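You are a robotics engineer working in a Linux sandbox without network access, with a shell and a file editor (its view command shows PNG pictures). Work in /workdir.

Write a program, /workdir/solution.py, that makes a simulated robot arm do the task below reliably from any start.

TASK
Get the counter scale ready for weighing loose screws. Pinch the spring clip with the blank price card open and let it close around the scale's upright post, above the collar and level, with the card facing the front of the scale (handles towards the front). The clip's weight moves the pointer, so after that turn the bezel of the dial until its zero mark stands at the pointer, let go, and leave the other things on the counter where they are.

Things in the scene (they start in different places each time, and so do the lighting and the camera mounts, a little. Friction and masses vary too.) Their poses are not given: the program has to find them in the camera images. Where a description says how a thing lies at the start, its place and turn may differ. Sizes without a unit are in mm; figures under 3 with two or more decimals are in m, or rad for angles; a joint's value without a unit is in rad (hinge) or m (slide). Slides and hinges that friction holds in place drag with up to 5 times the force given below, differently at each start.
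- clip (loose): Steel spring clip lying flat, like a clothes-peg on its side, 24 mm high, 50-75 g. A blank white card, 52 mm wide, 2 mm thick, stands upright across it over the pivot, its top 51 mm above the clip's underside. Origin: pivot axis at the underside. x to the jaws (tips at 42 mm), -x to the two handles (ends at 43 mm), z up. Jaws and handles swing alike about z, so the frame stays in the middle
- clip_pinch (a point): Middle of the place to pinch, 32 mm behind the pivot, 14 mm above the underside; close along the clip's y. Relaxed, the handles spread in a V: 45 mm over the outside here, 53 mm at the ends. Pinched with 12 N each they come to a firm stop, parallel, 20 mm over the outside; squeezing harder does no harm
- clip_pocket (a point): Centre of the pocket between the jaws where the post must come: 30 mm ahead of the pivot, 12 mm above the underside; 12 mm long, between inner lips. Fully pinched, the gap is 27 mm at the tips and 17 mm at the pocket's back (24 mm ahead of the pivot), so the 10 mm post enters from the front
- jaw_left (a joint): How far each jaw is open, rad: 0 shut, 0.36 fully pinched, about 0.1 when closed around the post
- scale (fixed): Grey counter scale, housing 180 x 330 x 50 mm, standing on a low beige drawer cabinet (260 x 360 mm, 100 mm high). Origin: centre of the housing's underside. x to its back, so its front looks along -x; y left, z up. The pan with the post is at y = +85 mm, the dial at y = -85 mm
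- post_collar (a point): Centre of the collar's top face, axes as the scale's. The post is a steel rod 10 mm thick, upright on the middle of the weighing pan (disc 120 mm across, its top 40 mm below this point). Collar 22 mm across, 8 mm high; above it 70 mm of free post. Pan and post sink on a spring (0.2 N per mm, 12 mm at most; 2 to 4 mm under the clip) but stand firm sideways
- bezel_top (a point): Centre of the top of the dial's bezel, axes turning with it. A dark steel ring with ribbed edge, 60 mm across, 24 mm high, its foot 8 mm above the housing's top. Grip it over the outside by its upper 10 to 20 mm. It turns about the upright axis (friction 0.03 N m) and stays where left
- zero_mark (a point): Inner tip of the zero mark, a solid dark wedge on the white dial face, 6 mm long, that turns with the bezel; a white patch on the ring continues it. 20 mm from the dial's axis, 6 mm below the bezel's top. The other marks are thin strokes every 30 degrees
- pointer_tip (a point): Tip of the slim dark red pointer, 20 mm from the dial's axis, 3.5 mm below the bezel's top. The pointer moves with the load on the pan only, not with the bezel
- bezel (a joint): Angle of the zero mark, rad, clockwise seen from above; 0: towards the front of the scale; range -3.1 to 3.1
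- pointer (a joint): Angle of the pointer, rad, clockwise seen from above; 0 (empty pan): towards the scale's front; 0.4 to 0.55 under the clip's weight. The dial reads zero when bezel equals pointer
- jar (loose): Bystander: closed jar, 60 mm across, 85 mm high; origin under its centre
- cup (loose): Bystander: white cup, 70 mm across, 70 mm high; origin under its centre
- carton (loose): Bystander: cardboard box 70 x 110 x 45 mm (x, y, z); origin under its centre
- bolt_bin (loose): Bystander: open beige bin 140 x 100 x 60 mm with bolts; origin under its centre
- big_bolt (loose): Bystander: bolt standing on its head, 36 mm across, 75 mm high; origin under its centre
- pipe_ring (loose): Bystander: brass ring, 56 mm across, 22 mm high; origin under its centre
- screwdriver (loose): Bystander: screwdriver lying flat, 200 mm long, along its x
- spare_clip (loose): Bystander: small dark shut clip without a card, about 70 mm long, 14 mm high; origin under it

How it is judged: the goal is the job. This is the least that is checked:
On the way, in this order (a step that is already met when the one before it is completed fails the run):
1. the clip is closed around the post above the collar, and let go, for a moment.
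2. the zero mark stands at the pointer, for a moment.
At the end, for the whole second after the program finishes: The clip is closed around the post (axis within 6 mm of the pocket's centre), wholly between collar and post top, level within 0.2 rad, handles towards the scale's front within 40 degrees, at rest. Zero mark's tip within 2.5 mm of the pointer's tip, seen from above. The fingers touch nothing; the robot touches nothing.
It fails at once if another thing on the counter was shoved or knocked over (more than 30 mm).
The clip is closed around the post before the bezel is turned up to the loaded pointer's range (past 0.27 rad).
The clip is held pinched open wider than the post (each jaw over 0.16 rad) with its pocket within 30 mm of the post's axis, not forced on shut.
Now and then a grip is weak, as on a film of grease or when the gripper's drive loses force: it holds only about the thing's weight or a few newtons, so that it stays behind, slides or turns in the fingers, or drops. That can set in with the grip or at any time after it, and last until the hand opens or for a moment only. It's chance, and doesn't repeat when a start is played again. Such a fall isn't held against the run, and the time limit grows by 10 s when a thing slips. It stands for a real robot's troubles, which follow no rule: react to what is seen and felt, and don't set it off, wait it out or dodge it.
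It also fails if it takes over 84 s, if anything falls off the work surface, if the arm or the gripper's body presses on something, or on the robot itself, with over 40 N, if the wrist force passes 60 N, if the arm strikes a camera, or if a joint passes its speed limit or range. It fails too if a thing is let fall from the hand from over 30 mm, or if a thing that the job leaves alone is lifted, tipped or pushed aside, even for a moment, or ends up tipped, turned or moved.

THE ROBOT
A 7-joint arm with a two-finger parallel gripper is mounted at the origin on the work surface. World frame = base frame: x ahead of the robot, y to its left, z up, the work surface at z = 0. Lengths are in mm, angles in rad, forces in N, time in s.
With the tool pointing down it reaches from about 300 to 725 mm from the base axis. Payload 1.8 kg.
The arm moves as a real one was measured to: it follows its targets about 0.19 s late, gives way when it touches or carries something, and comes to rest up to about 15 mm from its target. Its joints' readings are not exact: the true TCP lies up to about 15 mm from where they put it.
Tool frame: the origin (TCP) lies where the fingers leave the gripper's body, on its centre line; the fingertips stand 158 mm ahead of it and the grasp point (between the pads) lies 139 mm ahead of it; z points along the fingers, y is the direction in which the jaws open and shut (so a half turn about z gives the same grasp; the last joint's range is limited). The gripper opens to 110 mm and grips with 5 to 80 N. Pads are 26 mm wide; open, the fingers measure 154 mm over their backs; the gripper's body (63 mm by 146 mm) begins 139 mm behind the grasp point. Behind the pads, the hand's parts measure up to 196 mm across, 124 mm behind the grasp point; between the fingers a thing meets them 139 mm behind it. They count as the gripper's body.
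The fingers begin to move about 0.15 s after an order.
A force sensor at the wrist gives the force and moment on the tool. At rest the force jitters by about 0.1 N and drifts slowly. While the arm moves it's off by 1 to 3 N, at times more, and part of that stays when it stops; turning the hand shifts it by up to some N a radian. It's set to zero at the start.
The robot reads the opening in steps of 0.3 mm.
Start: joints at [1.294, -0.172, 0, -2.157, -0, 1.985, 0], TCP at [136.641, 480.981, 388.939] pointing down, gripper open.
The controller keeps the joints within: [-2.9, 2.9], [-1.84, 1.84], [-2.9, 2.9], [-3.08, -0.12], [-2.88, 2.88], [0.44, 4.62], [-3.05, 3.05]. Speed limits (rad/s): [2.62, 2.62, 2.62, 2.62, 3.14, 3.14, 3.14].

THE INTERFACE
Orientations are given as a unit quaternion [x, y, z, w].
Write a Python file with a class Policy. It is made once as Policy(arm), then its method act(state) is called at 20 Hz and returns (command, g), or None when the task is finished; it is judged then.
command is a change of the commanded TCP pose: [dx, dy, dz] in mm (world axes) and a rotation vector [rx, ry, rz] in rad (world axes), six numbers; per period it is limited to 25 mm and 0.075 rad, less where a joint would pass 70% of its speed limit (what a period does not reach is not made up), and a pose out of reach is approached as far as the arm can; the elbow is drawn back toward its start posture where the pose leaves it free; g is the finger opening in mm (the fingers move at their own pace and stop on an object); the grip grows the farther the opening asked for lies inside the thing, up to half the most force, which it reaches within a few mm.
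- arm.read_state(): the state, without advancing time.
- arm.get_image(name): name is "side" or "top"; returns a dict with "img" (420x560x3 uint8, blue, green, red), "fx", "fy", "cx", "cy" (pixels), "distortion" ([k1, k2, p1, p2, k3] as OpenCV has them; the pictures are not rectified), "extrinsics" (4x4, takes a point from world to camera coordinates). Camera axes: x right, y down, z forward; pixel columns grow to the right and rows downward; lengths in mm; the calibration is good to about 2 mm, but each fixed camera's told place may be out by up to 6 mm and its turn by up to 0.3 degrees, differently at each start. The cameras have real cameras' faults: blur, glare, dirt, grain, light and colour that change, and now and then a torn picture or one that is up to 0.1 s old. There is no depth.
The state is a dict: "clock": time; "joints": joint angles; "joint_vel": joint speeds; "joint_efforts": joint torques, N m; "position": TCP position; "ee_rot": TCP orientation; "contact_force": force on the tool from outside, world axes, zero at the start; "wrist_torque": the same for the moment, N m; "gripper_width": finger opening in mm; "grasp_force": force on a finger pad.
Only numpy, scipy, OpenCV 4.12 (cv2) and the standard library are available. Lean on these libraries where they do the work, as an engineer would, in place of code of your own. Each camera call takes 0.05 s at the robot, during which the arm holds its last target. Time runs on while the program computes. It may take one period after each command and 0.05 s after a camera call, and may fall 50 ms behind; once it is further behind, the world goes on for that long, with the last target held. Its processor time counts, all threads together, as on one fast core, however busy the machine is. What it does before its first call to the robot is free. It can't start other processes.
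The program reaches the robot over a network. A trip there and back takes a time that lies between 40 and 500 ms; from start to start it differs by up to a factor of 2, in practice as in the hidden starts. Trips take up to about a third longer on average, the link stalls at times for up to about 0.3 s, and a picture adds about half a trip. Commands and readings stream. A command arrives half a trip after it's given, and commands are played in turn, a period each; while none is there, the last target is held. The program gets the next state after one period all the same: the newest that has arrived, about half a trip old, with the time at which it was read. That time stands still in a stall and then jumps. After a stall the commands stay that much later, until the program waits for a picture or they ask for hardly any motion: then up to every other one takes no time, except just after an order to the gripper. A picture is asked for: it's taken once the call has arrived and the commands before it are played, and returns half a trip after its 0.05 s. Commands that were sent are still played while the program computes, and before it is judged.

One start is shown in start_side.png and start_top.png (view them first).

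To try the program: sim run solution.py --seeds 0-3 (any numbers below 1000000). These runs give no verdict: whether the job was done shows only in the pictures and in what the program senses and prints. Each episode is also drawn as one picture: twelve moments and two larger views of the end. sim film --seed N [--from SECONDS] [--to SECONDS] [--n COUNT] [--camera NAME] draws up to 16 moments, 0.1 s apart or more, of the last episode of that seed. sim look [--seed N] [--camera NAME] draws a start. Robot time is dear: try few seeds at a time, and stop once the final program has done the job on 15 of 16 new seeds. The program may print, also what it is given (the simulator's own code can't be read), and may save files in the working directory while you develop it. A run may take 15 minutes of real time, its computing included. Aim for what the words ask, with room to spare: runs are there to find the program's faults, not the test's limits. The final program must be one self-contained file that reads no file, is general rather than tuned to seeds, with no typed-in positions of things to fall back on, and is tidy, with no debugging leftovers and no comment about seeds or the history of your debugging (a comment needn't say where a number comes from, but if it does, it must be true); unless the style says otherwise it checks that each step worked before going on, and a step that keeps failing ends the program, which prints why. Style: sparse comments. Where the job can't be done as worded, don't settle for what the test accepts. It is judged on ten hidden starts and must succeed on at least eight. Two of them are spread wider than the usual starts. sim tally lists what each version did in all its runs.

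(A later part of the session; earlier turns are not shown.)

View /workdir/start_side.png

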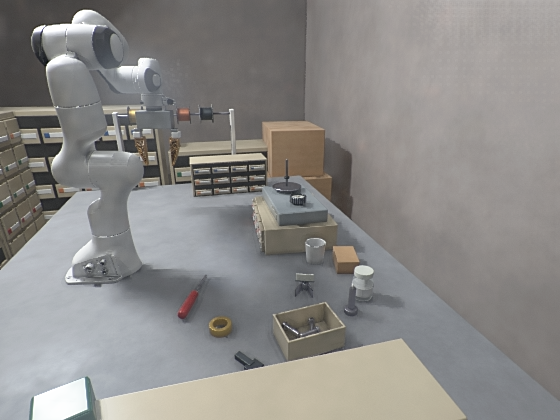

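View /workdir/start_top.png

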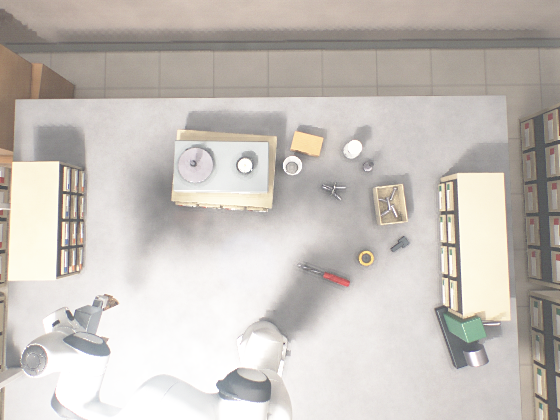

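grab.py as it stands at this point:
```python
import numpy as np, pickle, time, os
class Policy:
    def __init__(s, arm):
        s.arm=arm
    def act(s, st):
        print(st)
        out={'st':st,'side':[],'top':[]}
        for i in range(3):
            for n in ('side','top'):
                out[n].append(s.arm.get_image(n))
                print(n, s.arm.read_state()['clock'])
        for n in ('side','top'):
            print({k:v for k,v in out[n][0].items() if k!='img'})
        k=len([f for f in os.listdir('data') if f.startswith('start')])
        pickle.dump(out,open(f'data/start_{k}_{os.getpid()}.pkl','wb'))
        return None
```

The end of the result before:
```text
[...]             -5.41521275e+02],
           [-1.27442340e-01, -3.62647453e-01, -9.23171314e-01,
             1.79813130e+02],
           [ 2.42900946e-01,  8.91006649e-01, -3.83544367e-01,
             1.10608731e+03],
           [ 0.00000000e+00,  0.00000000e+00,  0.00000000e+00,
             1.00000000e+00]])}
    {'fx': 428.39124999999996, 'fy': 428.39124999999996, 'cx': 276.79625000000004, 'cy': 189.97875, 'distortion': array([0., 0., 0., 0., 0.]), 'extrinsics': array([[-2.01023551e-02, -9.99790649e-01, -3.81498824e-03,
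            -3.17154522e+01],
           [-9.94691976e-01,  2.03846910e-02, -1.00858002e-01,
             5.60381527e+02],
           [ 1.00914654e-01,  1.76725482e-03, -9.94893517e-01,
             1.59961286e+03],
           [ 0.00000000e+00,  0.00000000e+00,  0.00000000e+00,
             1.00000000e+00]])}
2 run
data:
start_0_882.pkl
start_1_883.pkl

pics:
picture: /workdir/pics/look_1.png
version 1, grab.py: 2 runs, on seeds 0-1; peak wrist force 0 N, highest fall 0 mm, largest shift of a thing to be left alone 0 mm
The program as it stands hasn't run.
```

```bash
cd /workdir; cat > v.py <<'E'
import pickle,cv2,numpy as np,glob
for i,f in enumerate(sorted(glob.glob('data/start_*'))):
    d=pickle.load(open(f,'rb'))
    for n in ('top','side'):
        E=d[n][0]['extrinsics'];print(n,-E[:3,:3].T@E[:3,3])
    t=d['top'][0]['img'][100:280,150:430]; s=d['side'][0]['img'][150:370,170:420]
    cv2.imwrite(f'pics/t{i}.png',cv2.resize(t,None,fx=5,fy=5,interpolation=cv2.INTER_CUBIC))
    cv2.imwrite(f'pics/s{i}.png',cv2.resize(s,None,fx=5,fy=5,interpolation=cv2.INTER_CUBIC))
E
python3 v.py
```

View /workdir/pics/look_1.png

View /workdir/pics/t0.png

View /workdir/pics/s0.png

View /workdir/pics/t1.png

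View /workdir/pics/s1.png

```text
top [ 395.34507409  -45.95894031 1647.84243434]
side [  274.99638641 -1068.22210976   576.44227782]
top [ 412.85109647  -56.53148857 1626.7830361 ]
side [  275.42968976 -1082.55101679   562.02393083]
```

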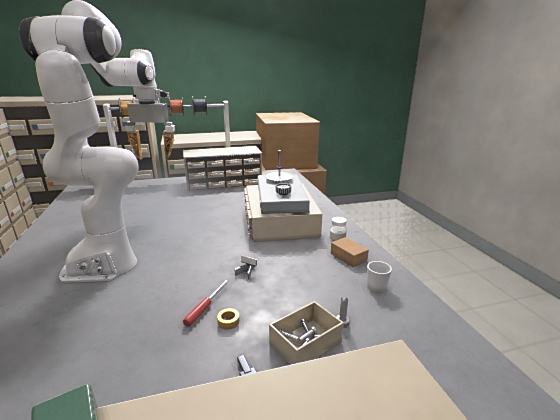

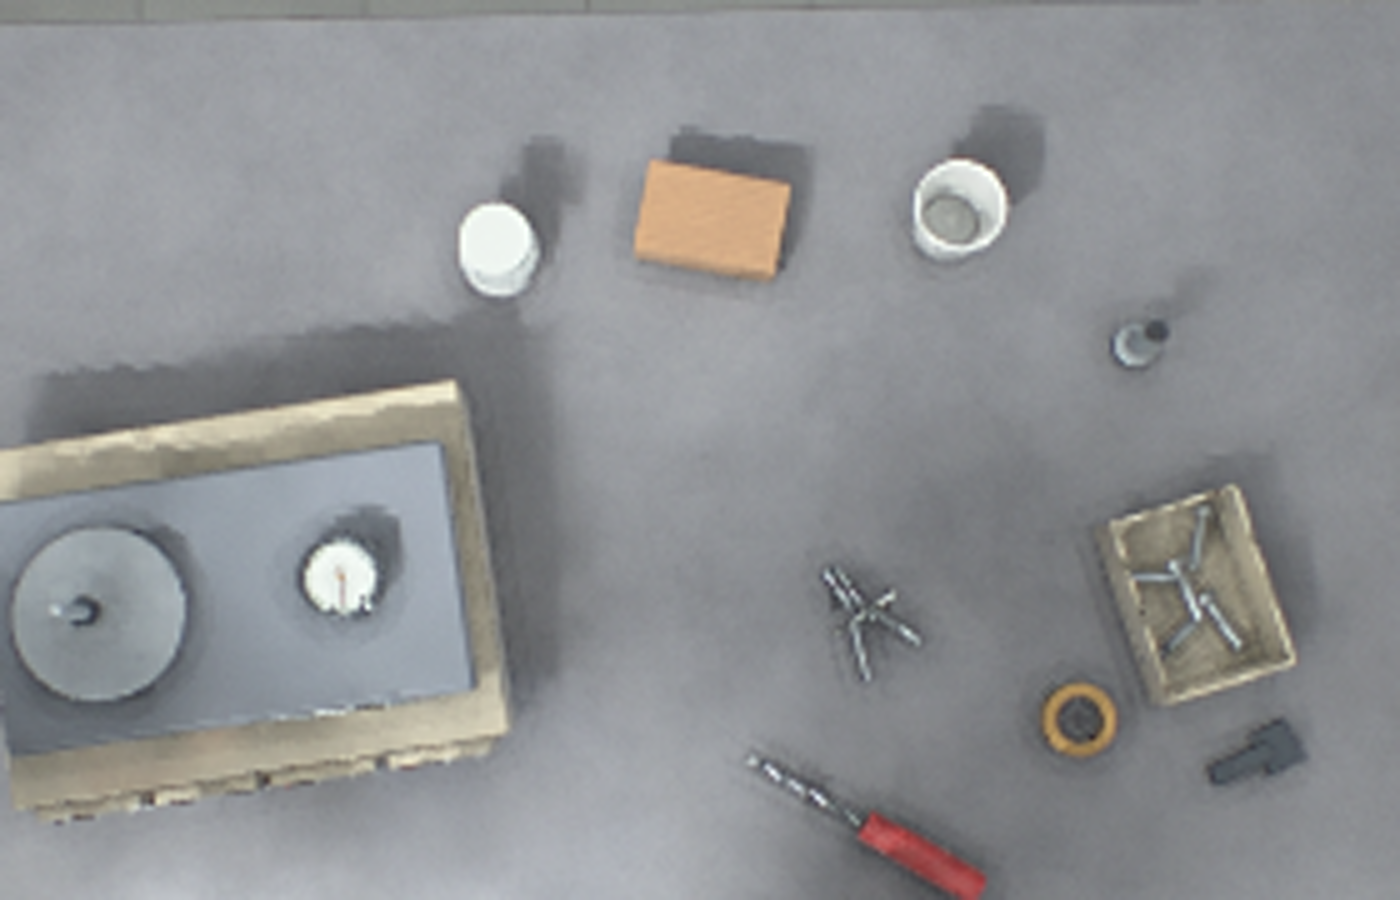

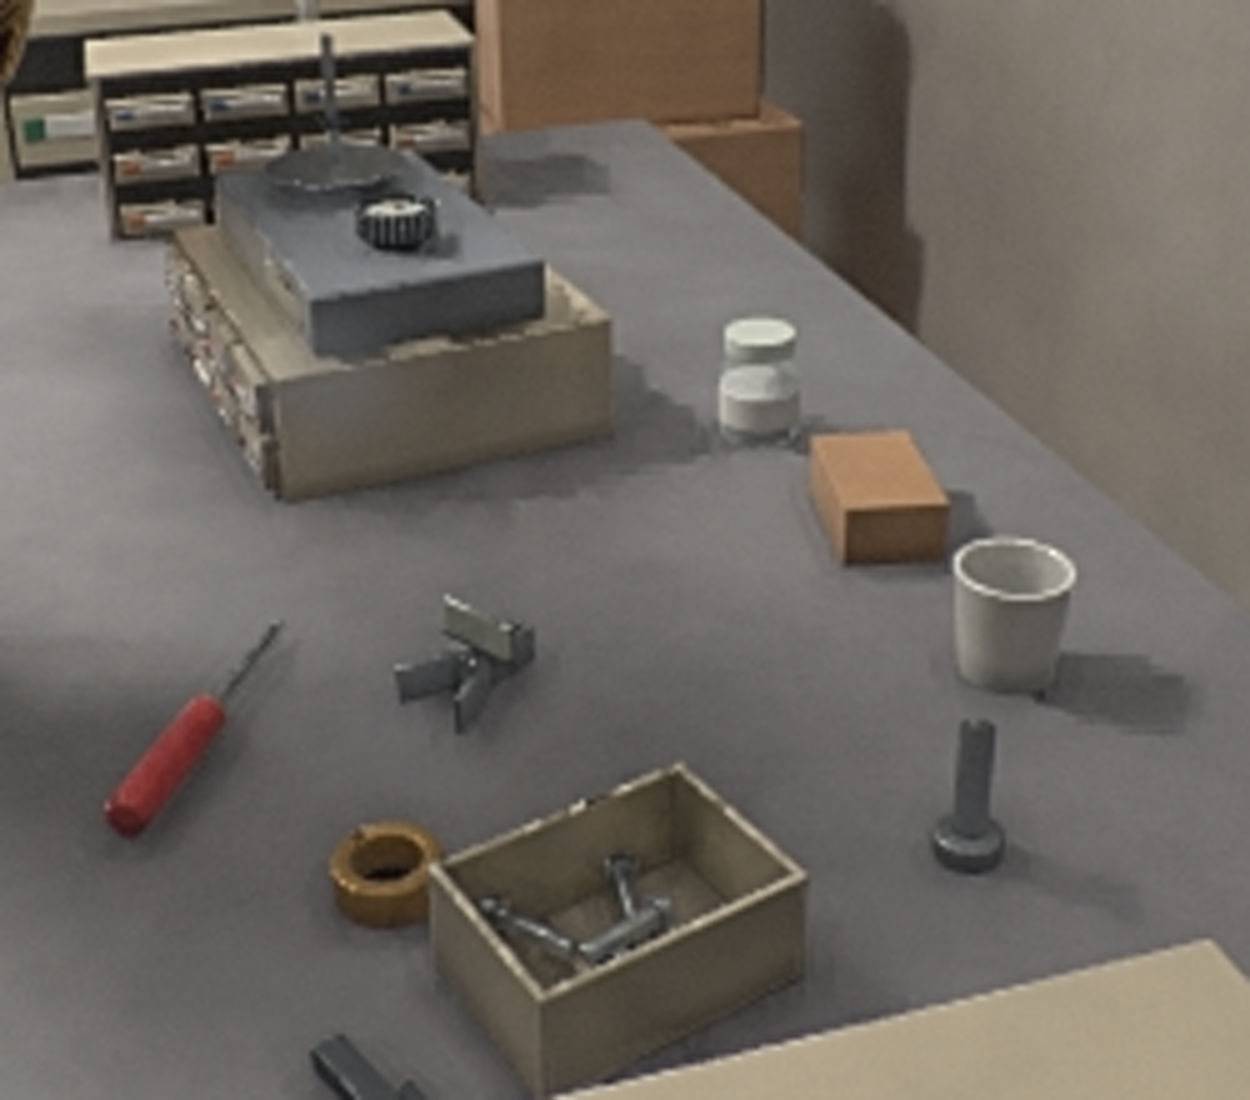

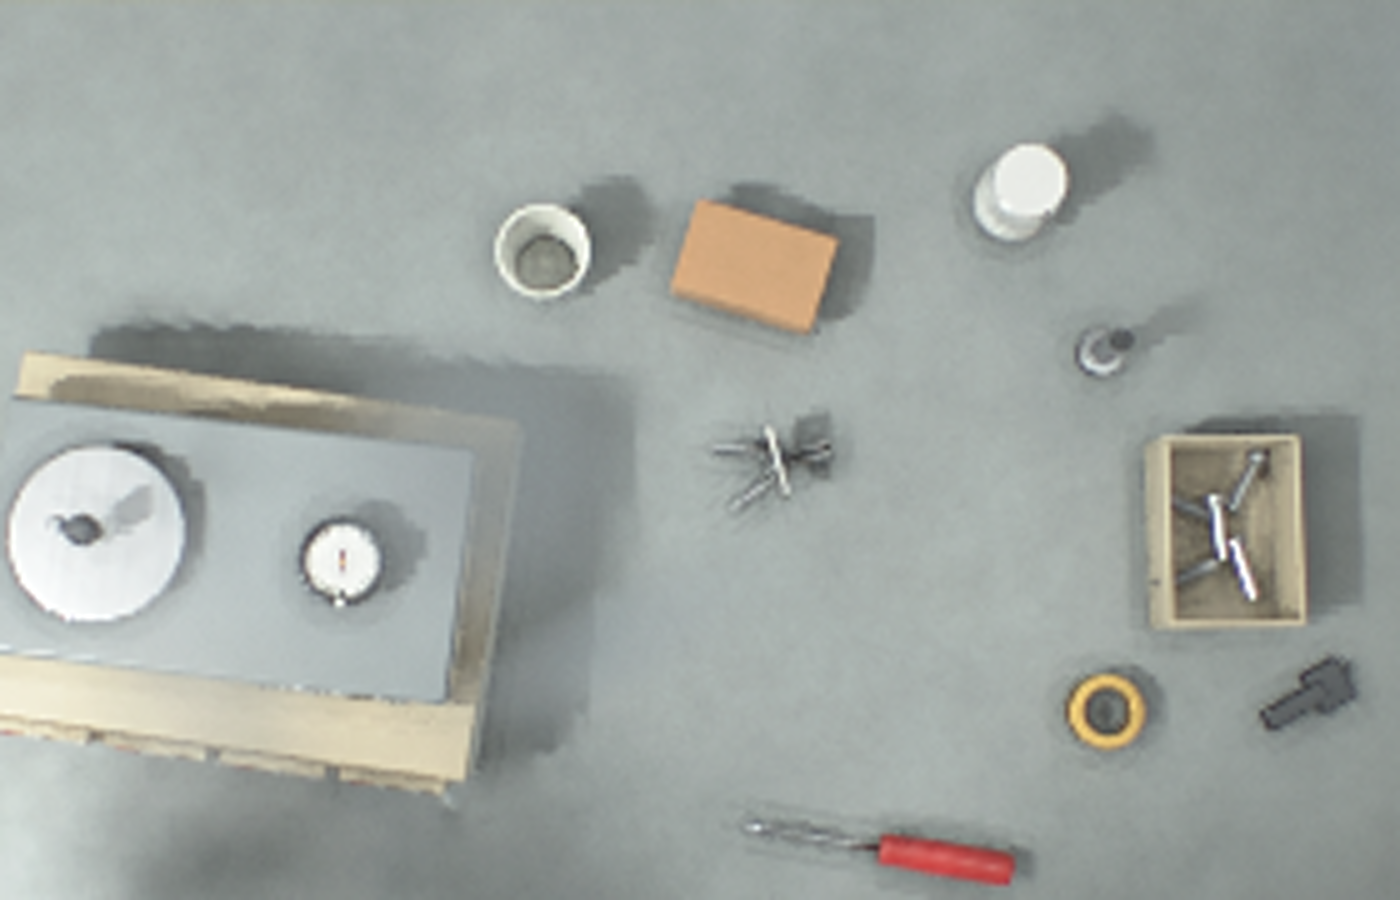

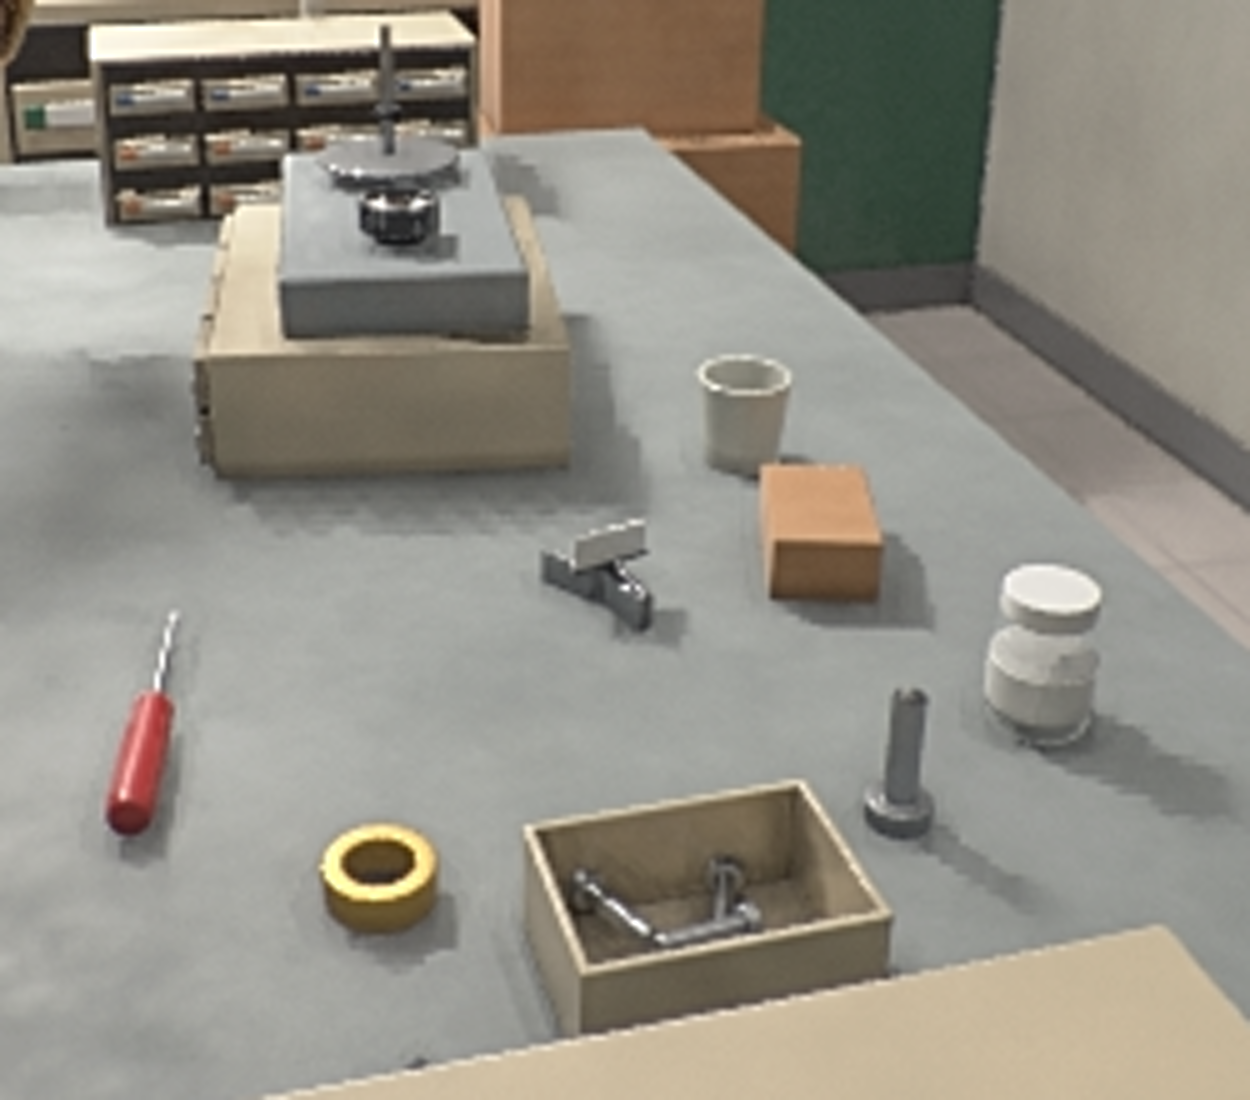

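```bash
cd /workdir; mv data/start_0_* data/s00.pkl; mv data/start_1_* data/s01.pkl; sed -i '/print/d; s/for n in (.side.,.top.):\n *$//' grab.py; cat > grab.py <<'E'
import numpy as np, pickle, os
class Policy:
    def __init__(s, arm):
        s.arm=arm
    def act(s, st):
        out={'st':st,'side':[],'top':[]}
        for i in range(3):
            for n in ('side','top'):
                out[n].append(s.arm.get_image(n))
        k=len([f for f in os.listdir('data') if f.startswith('s')])
        pickle.dump(out,open(f'data/s{k:02d}.pkl','wb'))
        print(k,s.arm.read_state()['clock'])
        return None
E
for i in $(seq 2 19); do sim run grab.py --seeds $i | grep -v -e peaks -e printed | tr '\n' ' '; echo; done; ls data pics
```

```text
seed 2: ran (2.48 s)     2 1.1417 1 run 
seed 3: ran (2.38 s)     3 1.0333 1 run 
seed 4: ran (2.55 s)     4 1.1833 1 run 
seed 5: ran (2.77 s)     5 1.4083 1 run 
seed 6: ran (2.7 s)     6 1.3417 1 run 
seed 7: ran (2.38 s)     7 1.0417 1 run 
seed 8: ran (2.18 s)     8 0.85 1 run 
seed 9: ran (2.62 s)     9 1.2667 1 run 
seed 10: ran (2.2 s)     10 0.8667 1 run 
seed 11: ran (2.27 s)     11 0.9417 1 run 
seed 12: ran (2.24 s)     12 0.9083 1 run 
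seed 13: ran (2.43 s)     13 1.0917 1 run 
seed 14: ran (2.46 s)     14 1.1083 1 run 
seed 15: ran (2.48 s)     15 1.1417 1 run 
seed 16: ran (2.29 s)     16 0.9583 1 run 
seed 17: ran (2.45 s)     17 1.0917 1 run 
seed 18: ran (2.5 s)     18 1.1417 1 run 
seed 19: ran (2.3 s)     19 0.9667 1 run 
data:
s00.pkl
s01.pkl
s02.pkl
s03.pkl
s04.pkl
s05.pkl
s06.pkl
s07.pkl
s08.pkl
s09.pkl
s10.pkl
s11.pkl
s12.pkl
s13.pkl
s14.pkl
s15.pkl
s16.pkl
s17.pkl
s18.pkl
s19.pkl

pics:
look_1.png
s0.png
s1.png
t0.png
t1.png
```

```bash
cd /workdir; cat > v.py <<'E'
import pickle,cv2,numpy as np,glob
T=[];S=[]
for i,f in enumerate(sorted(glob.glob('data/s*'))):
    d=pickle.load(open(f,'rb'))
    T.append(d['top'][0]['img'][70:330,110:470]); S.append(d['side'][0]['img'][130:390,130:490])
def m(L,c): return np.vstack([np.hstack(L[i:i+c]) for i in range(0,len(L),c)])
cv2.imwrite('pics/a.png',m(T,5));cv2.imwrite('pics/b.png',m(S,5))
E
python3 v.py
```

View /workdir/pics/a.png

View /workdir/pics/b.png

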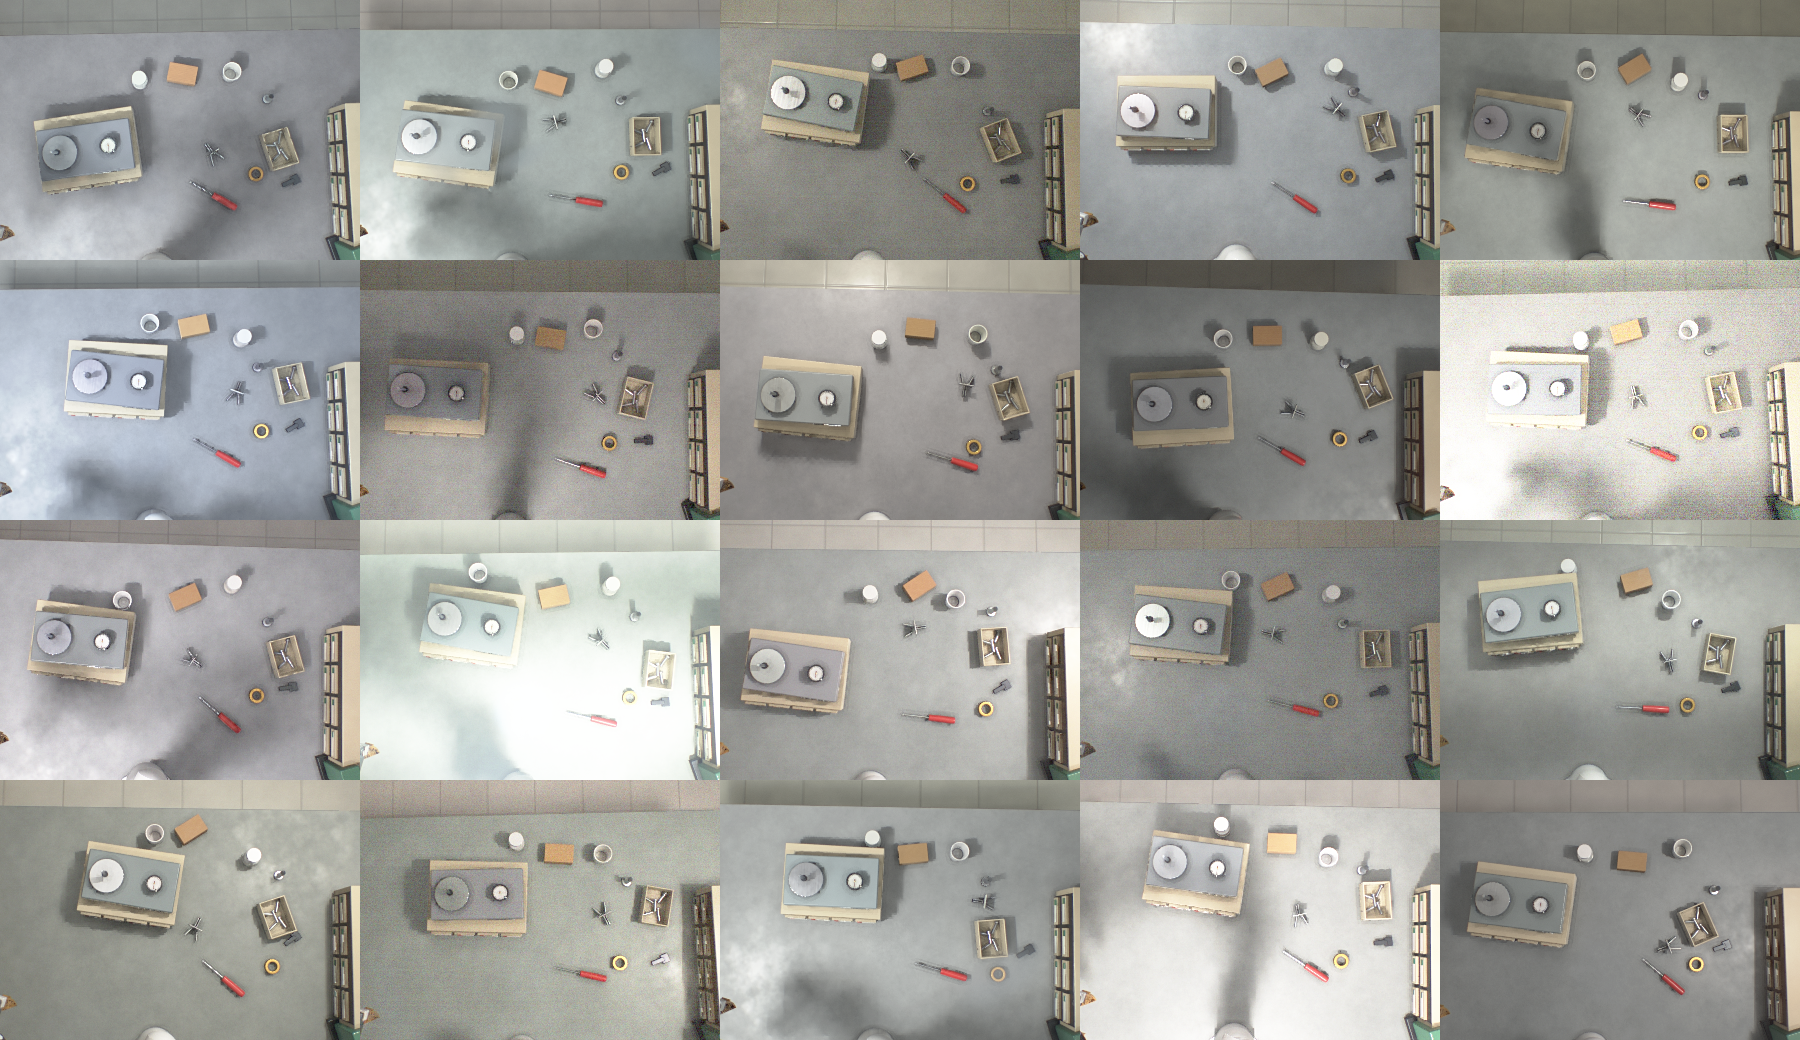

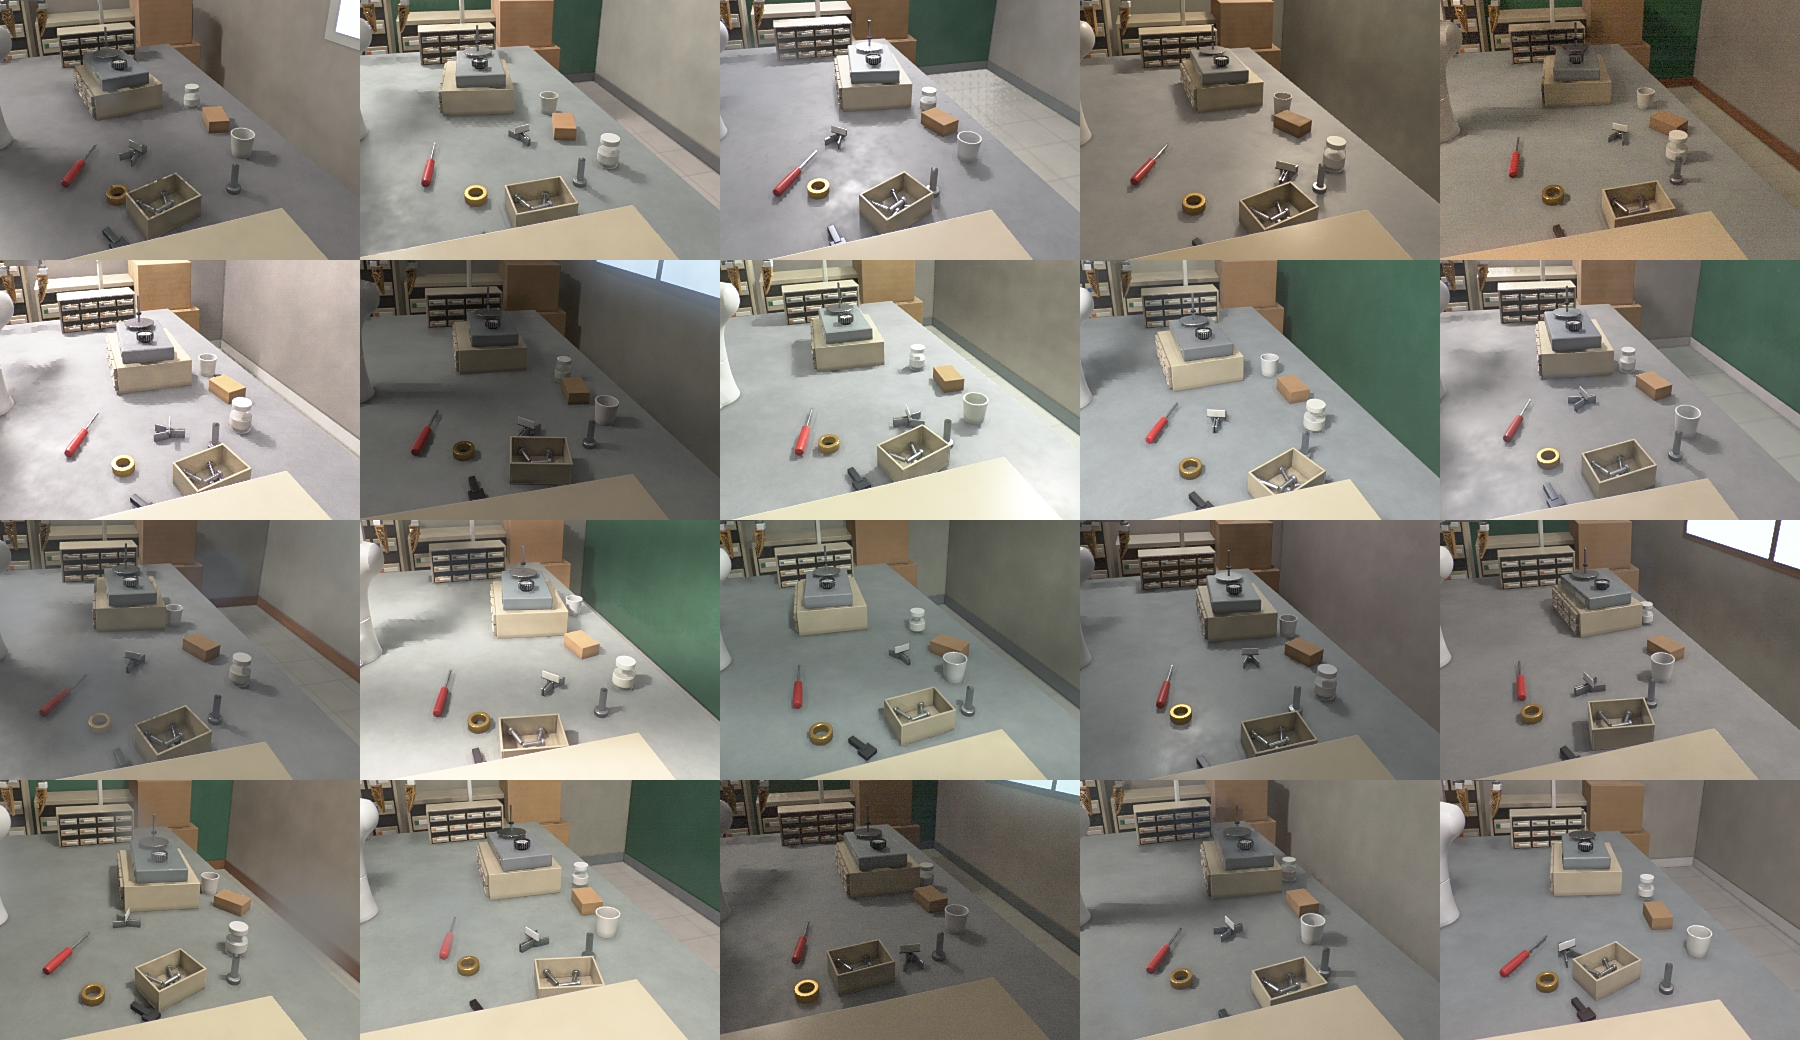

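```bash
cd /workdir; cat > v.py <<'E'
import pickle,cv2,numpy as np,glob
dial=[(108,145),(468,142),(836,101),(1186,113),(1538,130),(139,381),(457,393),(827,398),(1204,401),(1557,387),(103,641),(492,627),(816,673),(1201,626),(1552,608),(154,884),(500,892),(855,881),(1217,868),(1540,905)]
clip=[(213,153),(555,121),(911,158),(1337,107),(1638,114),(238,392),(596,393),(967,386),(1292,409),(1638,396),(192,658),(599,640),(913,628),(1274,634),(1669,660),(196,928),(602,913),(985,902),(1300,914),(1668,944)]
cs=[(133,152),(519,134),(837,138),(1287,170),(1618,133),(169,430),(527,427),(908,418),(1216,419),(1582,398),(134,662),(552,683),(901,654),(1250,657),(1590,686),(126,920),(533,938),(910,956),(1228,930),(1567,950)]
def m(L,c): return np.vstack([np.hstack(L[i:i+c]) for i in range(0,len(L),c)])
A=[];B=[];C=[]
for i,f in enumerate(sorted(glob.glob('data/s*'))):
    d=pickle.load(open(f,'rb'))
    im=np.mean([x['img'] for x in d['top']],0).astype(np.uint8)
    u,v=dial[i];u=u%360+110;v=v%260+70
    A.append(cv2.resize(im[v-13:v+13,u-13:u+13],None,fx=13,fy=13,interpolation=cv2.INTER_NEAREST))
    u,v=clip[i];u=u%360+110;v=v%260+70
    B.append(cv2.resize(im[v-21:v+21,u-21:u+21],None,fx=8,fy=8,interpolation=cv2.INTER_NEAREST))
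    im=np.mean([x['img'] for x in d['side']],0).astype(np.uint8)
    u,v=cs[i];u=u%360+130;v=v%260+130
    C.append(cv2.resize(im[v-21:v+21,u-21:u+21],None,fx=8,fy=8,interpolation=cv2.INTER_NEAREST))
cv2.imwrite('pics/a.png',m(A,5));cv2.imwrite('pics/b.png',m(B,5));cv2.imwrite('pics/c.png',m(C,5))
E
python3 v.py
```

View /workdir/pics/a.png

View /workdir/pics/b.png

View /workdir/pics/c.png

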